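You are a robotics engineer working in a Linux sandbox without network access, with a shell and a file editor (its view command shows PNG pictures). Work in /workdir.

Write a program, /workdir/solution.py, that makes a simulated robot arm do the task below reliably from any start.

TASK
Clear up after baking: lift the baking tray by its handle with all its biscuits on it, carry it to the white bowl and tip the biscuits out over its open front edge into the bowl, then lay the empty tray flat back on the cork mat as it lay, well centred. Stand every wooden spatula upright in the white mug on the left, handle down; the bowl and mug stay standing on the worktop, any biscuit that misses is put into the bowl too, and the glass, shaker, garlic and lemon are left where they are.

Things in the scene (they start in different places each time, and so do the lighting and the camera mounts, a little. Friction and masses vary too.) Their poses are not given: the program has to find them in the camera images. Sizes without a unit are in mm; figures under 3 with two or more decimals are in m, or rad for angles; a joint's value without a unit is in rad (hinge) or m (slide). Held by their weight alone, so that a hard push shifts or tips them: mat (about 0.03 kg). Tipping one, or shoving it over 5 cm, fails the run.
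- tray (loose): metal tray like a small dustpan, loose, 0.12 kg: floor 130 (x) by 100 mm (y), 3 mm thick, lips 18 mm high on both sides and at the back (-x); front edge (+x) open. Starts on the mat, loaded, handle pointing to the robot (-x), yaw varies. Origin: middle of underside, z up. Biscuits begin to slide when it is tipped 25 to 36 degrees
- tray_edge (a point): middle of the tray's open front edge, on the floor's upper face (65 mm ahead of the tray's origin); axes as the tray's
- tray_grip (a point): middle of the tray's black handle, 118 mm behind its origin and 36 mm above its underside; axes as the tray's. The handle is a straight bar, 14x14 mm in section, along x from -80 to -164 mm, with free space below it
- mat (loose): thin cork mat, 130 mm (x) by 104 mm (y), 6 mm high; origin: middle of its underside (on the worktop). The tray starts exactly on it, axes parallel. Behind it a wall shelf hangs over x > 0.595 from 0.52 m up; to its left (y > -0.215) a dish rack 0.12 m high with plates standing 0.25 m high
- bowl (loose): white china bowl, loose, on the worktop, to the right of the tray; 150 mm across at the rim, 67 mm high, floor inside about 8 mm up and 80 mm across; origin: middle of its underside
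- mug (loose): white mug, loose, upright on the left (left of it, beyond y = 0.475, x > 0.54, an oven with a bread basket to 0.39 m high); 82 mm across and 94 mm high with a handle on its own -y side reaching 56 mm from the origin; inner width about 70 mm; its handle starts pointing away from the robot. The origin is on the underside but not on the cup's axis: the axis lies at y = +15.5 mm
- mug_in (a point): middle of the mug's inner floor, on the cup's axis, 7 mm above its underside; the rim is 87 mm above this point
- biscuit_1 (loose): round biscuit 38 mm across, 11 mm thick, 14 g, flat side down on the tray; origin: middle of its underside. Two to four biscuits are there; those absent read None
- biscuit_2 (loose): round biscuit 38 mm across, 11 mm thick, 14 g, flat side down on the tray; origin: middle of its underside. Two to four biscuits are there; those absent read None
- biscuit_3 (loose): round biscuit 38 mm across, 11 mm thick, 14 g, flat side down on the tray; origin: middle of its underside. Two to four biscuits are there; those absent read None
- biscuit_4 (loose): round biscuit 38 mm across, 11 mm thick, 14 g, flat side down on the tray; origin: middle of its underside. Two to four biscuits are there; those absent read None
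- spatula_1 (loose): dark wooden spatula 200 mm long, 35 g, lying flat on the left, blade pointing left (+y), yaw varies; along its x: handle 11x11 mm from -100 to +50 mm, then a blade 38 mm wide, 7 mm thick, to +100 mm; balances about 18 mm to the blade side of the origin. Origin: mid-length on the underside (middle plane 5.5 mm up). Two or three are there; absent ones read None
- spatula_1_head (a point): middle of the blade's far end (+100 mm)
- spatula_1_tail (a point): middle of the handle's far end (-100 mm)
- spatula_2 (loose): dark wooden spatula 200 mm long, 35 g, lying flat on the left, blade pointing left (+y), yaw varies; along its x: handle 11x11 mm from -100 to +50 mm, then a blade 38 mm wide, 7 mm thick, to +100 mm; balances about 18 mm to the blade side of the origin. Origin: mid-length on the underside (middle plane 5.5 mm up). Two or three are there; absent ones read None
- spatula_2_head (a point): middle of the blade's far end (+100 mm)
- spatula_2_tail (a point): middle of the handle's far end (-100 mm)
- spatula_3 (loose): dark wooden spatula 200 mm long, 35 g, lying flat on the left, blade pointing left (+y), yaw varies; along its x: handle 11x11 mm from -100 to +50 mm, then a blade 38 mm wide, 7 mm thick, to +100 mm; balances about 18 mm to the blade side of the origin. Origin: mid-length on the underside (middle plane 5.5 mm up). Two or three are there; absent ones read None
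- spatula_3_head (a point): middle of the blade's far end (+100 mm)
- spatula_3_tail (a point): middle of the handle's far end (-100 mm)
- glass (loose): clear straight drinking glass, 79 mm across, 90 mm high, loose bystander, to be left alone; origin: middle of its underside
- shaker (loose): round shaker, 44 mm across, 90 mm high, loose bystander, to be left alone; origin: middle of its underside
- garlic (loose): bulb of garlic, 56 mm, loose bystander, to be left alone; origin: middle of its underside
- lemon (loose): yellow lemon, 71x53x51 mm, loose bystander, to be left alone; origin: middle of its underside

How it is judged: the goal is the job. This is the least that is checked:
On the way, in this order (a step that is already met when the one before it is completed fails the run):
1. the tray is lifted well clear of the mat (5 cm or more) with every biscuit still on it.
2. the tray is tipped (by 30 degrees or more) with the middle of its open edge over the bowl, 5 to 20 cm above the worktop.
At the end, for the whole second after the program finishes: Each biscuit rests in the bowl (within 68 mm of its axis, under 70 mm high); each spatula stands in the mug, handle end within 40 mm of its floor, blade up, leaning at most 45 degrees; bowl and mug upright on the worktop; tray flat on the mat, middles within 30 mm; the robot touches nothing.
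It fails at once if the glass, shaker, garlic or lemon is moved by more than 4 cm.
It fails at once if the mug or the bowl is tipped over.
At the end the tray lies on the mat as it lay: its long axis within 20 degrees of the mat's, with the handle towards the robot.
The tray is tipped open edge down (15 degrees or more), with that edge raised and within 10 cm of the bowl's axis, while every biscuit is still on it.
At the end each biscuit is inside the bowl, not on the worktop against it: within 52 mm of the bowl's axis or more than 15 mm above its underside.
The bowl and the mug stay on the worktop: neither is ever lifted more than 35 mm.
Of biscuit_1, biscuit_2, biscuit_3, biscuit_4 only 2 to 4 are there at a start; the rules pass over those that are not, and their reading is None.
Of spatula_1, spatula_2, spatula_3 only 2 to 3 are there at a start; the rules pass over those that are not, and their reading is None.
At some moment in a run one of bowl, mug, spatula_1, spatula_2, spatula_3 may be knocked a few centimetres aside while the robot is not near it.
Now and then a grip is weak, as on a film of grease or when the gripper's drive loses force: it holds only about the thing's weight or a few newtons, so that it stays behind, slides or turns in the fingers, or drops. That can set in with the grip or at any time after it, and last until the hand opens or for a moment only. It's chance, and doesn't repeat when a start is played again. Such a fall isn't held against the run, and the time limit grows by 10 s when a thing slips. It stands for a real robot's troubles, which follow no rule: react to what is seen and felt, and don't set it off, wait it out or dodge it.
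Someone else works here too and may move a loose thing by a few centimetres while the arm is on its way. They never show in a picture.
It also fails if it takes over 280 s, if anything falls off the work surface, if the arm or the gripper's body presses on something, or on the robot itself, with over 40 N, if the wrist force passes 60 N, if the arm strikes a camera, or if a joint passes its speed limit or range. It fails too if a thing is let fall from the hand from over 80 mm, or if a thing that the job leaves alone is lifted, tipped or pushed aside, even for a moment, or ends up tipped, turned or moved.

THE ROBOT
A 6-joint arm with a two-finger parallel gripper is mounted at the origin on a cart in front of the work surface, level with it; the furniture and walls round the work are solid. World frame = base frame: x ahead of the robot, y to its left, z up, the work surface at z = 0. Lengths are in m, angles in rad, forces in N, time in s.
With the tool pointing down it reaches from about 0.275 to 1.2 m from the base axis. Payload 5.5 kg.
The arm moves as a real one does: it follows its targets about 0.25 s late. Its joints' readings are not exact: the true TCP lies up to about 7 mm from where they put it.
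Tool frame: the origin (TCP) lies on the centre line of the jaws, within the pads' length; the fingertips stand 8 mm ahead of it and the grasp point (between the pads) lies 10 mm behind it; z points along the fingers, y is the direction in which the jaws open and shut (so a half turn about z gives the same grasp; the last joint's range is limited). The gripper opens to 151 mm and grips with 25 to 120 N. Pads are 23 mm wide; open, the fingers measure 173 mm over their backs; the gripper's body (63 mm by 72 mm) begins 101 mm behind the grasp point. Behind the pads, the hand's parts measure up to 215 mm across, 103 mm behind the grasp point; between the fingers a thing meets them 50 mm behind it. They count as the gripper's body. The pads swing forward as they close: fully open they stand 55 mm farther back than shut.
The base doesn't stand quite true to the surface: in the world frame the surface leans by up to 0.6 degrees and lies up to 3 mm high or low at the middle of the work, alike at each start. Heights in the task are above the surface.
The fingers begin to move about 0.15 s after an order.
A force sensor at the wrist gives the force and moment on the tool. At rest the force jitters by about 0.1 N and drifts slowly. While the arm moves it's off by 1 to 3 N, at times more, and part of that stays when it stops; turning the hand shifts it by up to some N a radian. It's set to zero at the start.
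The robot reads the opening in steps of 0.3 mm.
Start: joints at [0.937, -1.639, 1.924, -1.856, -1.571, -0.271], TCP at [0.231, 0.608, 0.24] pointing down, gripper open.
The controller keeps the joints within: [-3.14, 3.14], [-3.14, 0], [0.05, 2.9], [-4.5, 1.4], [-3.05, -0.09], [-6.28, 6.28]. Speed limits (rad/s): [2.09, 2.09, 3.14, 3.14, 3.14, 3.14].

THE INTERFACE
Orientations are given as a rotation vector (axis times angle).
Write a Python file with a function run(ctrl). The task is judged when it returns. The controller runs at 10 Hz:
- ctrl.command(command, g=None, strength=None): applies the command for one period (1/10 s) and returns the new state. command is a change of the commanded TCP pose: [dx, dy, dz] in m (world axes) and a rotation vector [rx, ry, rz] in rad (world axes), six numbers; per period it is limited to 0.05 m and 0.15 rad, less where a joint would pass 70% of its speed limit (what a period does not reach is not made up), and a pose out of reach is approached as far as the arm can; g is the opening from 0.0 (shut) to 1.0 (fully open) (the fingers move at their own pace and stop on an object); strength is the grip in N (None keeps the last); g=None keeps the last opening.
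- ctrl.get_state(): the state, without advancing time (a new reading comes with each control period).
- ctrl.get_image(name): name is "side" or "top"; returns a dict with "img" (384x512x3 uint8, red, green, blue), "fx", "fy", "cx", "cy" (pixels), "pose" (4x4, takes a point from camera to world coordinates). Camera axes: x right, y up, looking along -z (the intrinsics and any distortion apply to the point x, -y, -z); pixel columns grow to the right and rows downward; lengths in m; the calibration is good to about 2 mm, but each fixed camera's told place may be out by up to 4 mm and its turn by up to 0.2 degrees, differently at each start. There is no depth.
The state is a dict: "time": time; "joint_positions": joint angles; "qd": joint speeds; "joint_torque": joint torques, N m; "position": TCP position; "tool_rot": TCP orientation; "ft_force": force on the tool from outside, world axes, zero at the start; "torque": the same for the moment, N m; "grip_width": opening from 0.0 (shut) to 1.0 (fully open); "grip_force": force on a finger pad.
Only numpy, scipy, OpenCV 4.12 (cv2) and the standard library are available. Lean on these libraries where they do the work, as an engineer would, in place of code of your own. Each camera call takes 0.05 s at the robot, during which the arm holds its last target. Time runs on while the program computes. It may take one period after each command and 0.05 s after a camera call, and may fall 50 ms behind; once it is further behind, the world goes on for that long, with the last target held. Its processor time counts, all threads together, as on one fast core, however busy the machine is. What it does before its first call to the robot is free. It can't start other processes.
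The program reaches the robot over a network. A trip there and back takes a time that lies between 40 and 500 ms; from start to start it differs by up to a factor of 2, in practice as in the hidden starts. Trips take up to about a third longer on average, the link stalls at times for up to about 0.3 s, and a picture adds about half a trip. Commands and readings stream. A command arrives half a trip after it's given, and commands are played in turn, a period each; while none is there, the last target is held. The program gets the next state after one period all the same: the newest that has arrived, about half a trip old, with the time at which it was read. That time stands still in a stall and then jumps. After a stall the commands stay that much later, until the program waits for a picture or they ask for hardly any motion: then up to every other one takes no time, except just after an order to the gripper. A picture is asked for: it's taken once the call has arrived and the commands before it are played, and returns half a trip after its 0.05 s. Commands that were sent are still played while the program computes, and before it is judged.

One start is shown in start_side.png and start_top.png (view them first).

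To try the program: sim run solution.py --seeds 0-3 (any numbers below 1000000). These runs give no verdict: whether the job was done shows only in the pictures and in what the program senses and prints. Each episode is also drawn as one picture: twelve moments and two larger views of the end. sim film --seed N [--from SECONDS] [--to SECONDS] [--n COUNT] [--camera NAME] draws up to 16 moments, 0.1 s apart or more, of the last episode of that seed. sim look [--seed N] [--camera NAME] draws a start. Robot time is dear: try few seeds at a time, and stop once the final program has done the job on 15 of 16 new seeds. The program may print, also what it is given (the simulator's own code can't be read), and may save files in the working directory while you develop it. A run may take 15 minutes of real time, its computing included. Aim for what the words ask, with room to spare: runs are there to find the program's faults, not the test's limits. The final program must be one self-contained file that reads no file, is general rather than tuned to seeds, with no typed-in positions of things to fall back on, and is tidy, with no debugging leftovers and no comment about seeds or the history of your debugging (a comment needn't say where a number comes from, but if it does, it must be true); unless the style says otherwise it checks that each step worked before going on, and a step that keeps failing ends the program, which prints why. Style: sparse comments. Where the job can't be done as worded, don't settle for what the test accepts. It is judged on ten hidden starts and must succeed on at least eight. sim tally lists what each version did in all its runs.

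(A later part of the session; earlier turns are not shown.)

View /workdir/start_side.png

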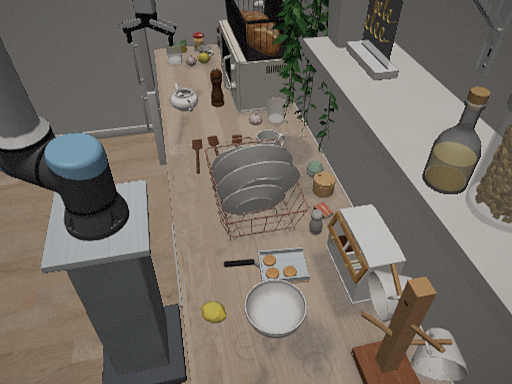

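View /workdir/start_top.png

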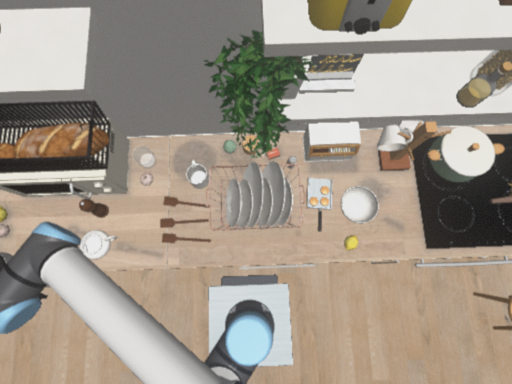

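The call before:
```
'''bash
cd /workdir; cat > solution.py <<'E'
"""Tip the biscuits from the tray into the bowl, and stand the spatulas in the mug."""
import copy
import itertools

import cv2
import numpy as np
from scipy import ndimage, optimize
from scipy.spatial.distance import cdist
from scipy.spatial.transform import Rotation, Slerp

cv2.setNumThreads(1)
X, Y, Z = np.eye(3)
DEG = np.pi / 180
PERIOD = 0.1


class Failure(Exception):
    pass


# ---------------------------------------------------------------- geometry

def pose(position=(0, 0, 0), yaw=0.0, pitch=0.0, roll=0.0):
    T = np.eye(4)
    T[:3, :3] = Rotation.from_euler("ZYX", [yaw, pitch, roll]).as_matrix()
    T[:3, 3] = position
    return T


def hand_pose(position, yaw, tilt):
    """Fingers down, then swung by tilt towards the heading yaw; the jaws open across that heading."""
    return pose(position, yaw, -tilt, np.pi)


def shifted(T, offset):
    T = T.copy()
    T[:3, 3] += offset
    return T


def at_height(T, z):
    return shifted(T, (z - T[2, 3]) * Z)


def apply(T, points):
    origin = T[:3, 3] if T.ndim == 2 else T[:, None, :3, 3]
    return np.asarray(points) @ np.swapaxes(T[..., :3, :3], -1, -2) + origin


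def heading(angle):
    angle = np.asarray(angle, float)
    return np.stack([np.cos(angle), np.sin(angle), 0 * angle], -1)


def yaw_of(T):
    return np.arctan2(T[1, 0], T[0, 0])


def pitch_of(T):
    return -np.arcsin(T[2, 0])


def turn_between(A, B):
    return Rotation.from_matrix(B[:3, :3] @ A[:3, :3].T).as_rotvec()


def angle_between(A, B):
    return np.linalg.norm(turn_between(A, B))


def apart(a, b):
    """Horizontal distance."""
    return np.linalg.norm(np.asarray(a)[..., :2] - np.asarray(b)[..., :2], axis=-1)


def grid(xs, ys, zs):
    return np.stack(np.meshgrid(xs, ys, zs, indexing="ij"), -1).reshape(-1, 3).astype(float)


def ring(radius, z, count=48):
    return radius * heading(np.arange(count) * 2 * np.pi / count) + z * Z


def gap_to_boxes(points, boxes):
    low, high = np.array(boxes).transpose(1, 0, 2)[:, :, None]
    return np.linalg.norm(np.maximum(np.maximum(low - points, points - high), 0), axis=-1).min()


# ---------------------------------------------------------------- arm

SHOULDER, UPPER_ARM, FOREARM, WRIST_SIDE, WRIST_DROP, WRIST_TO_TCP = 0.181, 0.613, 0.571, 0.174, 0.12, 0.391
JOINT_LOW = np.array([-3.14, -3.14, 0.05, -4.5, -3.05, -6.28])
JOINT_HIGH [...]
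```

```text
0 0.1583
     fit BOWL 2 (434,-468,0|0.0,-0.0) -> (434,-466,0|0.0,-0.0) 0.51
     fit TRAY 2 (467,-311,6|1.5,-0.0) -> (468,-314,6|1.3,-0.0) 0.76
     fit TRAY 2 (467,-312,6|0.9,-0.0) -> (468,-314,6|1.4,-0.0) 0.76
     fit MAT 2 (437,-347,0|0.9,-0.0) -> (443,-350,0|-0.2,-0.0) 0.14
  cover 19 strays [] 120
  cpu 0.26
2 6.675
     fit BOWL 2 (422,-444,0|0.0,-0.0) -> (422,-445,0|0.0,-0.0) 0.51
     fit TRAY 2 (623,-747,6|-89.1,-0.0) -> (609,-750,6|-85.1,-0.0) 0.25
     fit TRAY 2 (468,-314,6|1.3,-0.0) -> (468,-314,6|1.4,-0.0) 0.75
     fit MAT 2 (432,-347,0|0.9,-0.0) -> (422,-344,0|8.4,-0.0) 0.14
  cover 19 strays [] 0
  cpu 0.29
4 9.0667
  cpu 0.0
6 10.5917
  cpu 0.0
8 12.25
     fit TRAY 2 (468,-314,26|1.4,0.0) -> (469,-312,22|1.4,0.5) 0.66
  True
  cpu 0.11
10 14.3
     fit TRAY 2 (469,-312,87|1.4,0.0) -> (468,-312,87|1.4,0.3) 0.76
     fit BOWL 2 (422,-444,0|0.0,-0.0) -> (422,-445,0|0.0,-0.0) 0.54
     fit MAT 2 (462,-312,0|0.9,-0.0) -> (467,-314,0|0.9,-0.0) 0.74
  True
  cpu 0.32
12 17.5917
     fit TRAY 2 (343,-465,86|0.3,0.0) -> (343,-465,88|0.3,-0.3) 0.53
     fit TRAY 2 (380,-465,62|0.3,9.0) -> (391,-463,81|0.3,1.2) 0.24
     fit BOWL 2 (422,-444,0|0.0,-0.0) -> (423,-445,0|0.0,-0.0) 0.58
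     fit MAT 2 (467,-314,0|0.9,-0.0) -> (467,-315,0|1.2,-0.0) 0.73
  True
  cpu 0.44
14 24.0333
     fit TRAY 2 (360,-466,124|0.4,45.0) -> (358,-464,120|0.4,49.2) 0.53
     fit TRAY 2 (360,-466,124|0.4,45.0) -> (358,-465,120|0.4,49.2) 0.53
  True
  cpu 0.25
16 26.4833
     fit TRAY 2 (344,-464,94|0.3,0.0) -> (342,-465,97|0.3,0.4) 0.63
     fit BOWL 2 (422,-444,0|0.0,-0.0) -> (423,-445,0|0.0,-0.0) 0.59
     fit MAT 2 (467,-315,0|1.2,-0.0) -> (467,-315,0|1.3,-0.0) 0.74
  True
  cpu 0.3
18 29.625
     fit TRAY 2 (468,-312,23|1.4,0.0) -> (468,-312,22|1.4,0.7) 0.66
  True
  cpu 0.09
20 33.525
     fit BOWL 2 (422,-444,0|0.0,-0.0) -> (422,-445,0|0.0,-0.0) 0.45
     fit TRAY 2 (623,-747,6|-89.2,-0.0) -> (608,-745,6|-85.4,-0.0) 0.23
     fit TRAY 2 (468,-312,22|1.4,0.0) -> (465,-322,22|2.7,0.0) 0.47
     fit TRAY 2 (573,-726,111|-111.1,-40.0) -> (562,-733,109|-114.6,-49.6) 0.35
     fit MAT 2 (432,-345,0|1.3,-0.0) -> (423,-346,0|5.1,-0.0) 0.12
  cover 0 strays [] 0
  cpu 0.69
22 35.8917
     fit BOWL 2 (422,-444,0|0.0,-0.0) -> (422,-444,0|0.0,-0.0) 0.44
     fit TRAY 2 (622,-747,6|-89.4,-0.0) -> (608,-750,6|-85.5,-0.0) 0.25
     fit TRAY 2 (465,-322,22|2.7,0.0) -> (465,-324,22|1.7,0.0) 0.55
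     fit TRAY 2 (573,-725,111|-111.4,-40.0) -> (562,-728,99|-118.5,-50.3) 0.42
     fit MAT 2 (427,-345,0|1.3,-0.0) -> (418,-347,0|2.9,-0.0) 0.14
  cover 0 strays [] 0
  cpu 0.62
0 0.15
     fit BOWL 2 (440,-480,0|0.0,-0.0) -> (438,-479,0|0.0,-0.0) 0.55
     fit TRAY 2 (496,-293,6|5.7,-0.0) -> (496,-294,6|6.3,-0.0) 0.78
     fit TRAY 2 (496,-294,6|5.3,-0.0) -> (497,-294,6|6.2,-0.0) 0.78
     fit MAT 2 (496,-299,0|5.3,-0.0) -> (492,-297,0|6.0,-0.0) 0.39
  cover 31 strays [] 116
  cpu 0.2
2 6.5083
     fit BOWL 2 (440,-480,0|0.0,-0.0) -> (438,-479,0|0.0,-0.0) 0.54
     fit TRAY 2 (628,-760,6|-91.9,-0.0) -> (640,-756,6|-101.8,-0.0) 0.17
     fit TRAY 2 (497,-294,6|6.2,-0.0) -> (496,-294,6|6.2,-0.0) 0.78
     fit MAT 2 (496,-299,0|5.3,-0.0) -> (496,-296,0|6.1,-0.0) 0.37
  cover 31 strays [] 0
  cpu 0.21
4 8.8583
  cpu 0.0
6 10.275
  cpu 0.0
8 11.8917
     fit TRAY 2 (496,-294,26|6.2,0.0) -> (496,-290,24|6.2,1.0) 0.75
  True
  cpu 0.08
10 13.8833
     fit TRAY 2 (496,-290,89|6.2,0.0) -> (497,-290,87|6.2,0.3) 0.77
     fit BOWL 2 (440,-480,0|0.0,-0.0) -> (438,-479,0|0.0,-0.0) 0.55
     fit MAT 2 (496,-294,0|5.3,-0.0) -> (496,-295,0|5.9,-0.0) 0.76
  True
  cpu 0.16
12 17.2667
     fit TRAY 2 (347,-474,86|0.4,0.0) -> (341,-472,74|0.4,6.1) 0.61
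  False
  cpu 0.07
14 23.65
     fit TRAY 2 (350,-473,118|0.7,51.1) -> (352,-473,116|0.7,53.5) 0.59
  True
  cpu 0.07
16 26.1333
     fit TRAY 2 (344,-473,84|0.4,6.2) -> (342,-473,85|0.4,5.3) 0.69
     fit BOWL 2 (440,-480,0|0.0,-0.0) -> (439,-478,0|0.0,-0.0) 0.52
     fit MAT 2 (496,-295,0|5.9,-0.0) -> (495,-295,0|5.9,-0.0) 0.75
  True
  cpu 0.23
18 29.5833
     fit TRAY 2 (492,-289,11|6.2,6.1) -> (492,-288,10|6.2,5.8) 0.72
  True
  cpu 0.09
20 33.2167
     fit BOWL 2 (440,-480,0|0.0,-0.0) -> (439,-478,0|0.0,-0.0) 0.53
     fit TRAY 2 (626,-744,6|-87.2,-0.0) -> (606,-759,6|-86.0,-0.0) 0.24
     fit TRAY 2 (492,-288,10|6.2,6.1) -> (495,-293,10|9.9,6.1) 0.63
     fit MAT 2 (490,-300,0|5.9,-0.0) -> (493,-295,0|7.3,-0.0) 0.51
  cover 0 strays [] 0
  cpu 0.37
22 35.5667
     fit BOWL 2 (440,-480,0|0.0,-0.0) -> (439,-477,0|0.0,-0.0) 0.57
     fit TRAY 2 (495,-287,6|6.2,-0.0) -> (496,-290,6|5.8,-0.0) 0.77
     fit TRAY 2 (495,-293,10|9.9,6.1) -> (495,-292,10|10.0,6.1) 0.58
     fit MAT 2 (498,-295,0|7.3,-0.0) -> (493,-295,0|6.8,-0.0) 0.5
  cover 0 strays [] 0
  cpu 0.4
     fit MUG 2 (608,226,0|0.0,-0.0) -> (610,228,0|0.0,-0.0) 0.42
     fit SPATULA 1 (339,253,0|98.0,-0.0) -> (337,256,0|97.5,-0.0) 0.75
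     fit SPATULA 1 (413,255,0|86.0,-0.0) -> (414,259,0|86.4,-0.0) 0.76
     fit SPATULA 1 (488,254,0|98.0,-0.0) -> (488,257,0|97.7,-0.0) 0.73
(488,257,0|97.7,-0.0) (485,276,15|97.7,30.0) 0.042 0 0.025388002395629883
(629,242,102|0.0,-74.6) 0.057357072830200195
[np.False_, np.False_, np.False_]
[np.False_, np.False_, np.True_]
     fit SPATULA 2 (675,258,215|30.0,-68.0) -> (672,258,215|27.3,-69.0) 0.7
     fit MUG 2 (608,226,0|0.0,-0.0) -> (610,228,0|0.0,-0.0) 0.41
[0.6 0.2 0. ]
     fit SPATULA 2 (652,170,215|-60.0,-68.0) -> (648,172,210|-63.1,-66.2) 0.71
     fit MUG 2 (578,238,0|0.0,-0.0) -> (579,235,0|0.0,-0.0) 0.45
[0.6 0.2 0. ]
     fit MUG 2 (608,226,0|0.0,-0.0) -> (609,227,0|0.0,-0.0) 0.38
0.3473336696624756 [array([[-18. , -24. ,   7. ],
       [ 59. ,  35.2, 181.9]])] (616,245,104|26.6,-78.4)
     fit MUG 2 (608,226,0|0.0,-0.0) -> (610,228,0|0.0,-0.0) 0.4
0.21258044242858887 [array([[-18. , -18. ,   7. ],
       [ 60.2,  29.9, 184.7]])] (616,247,104|26.6,-78.4)
```

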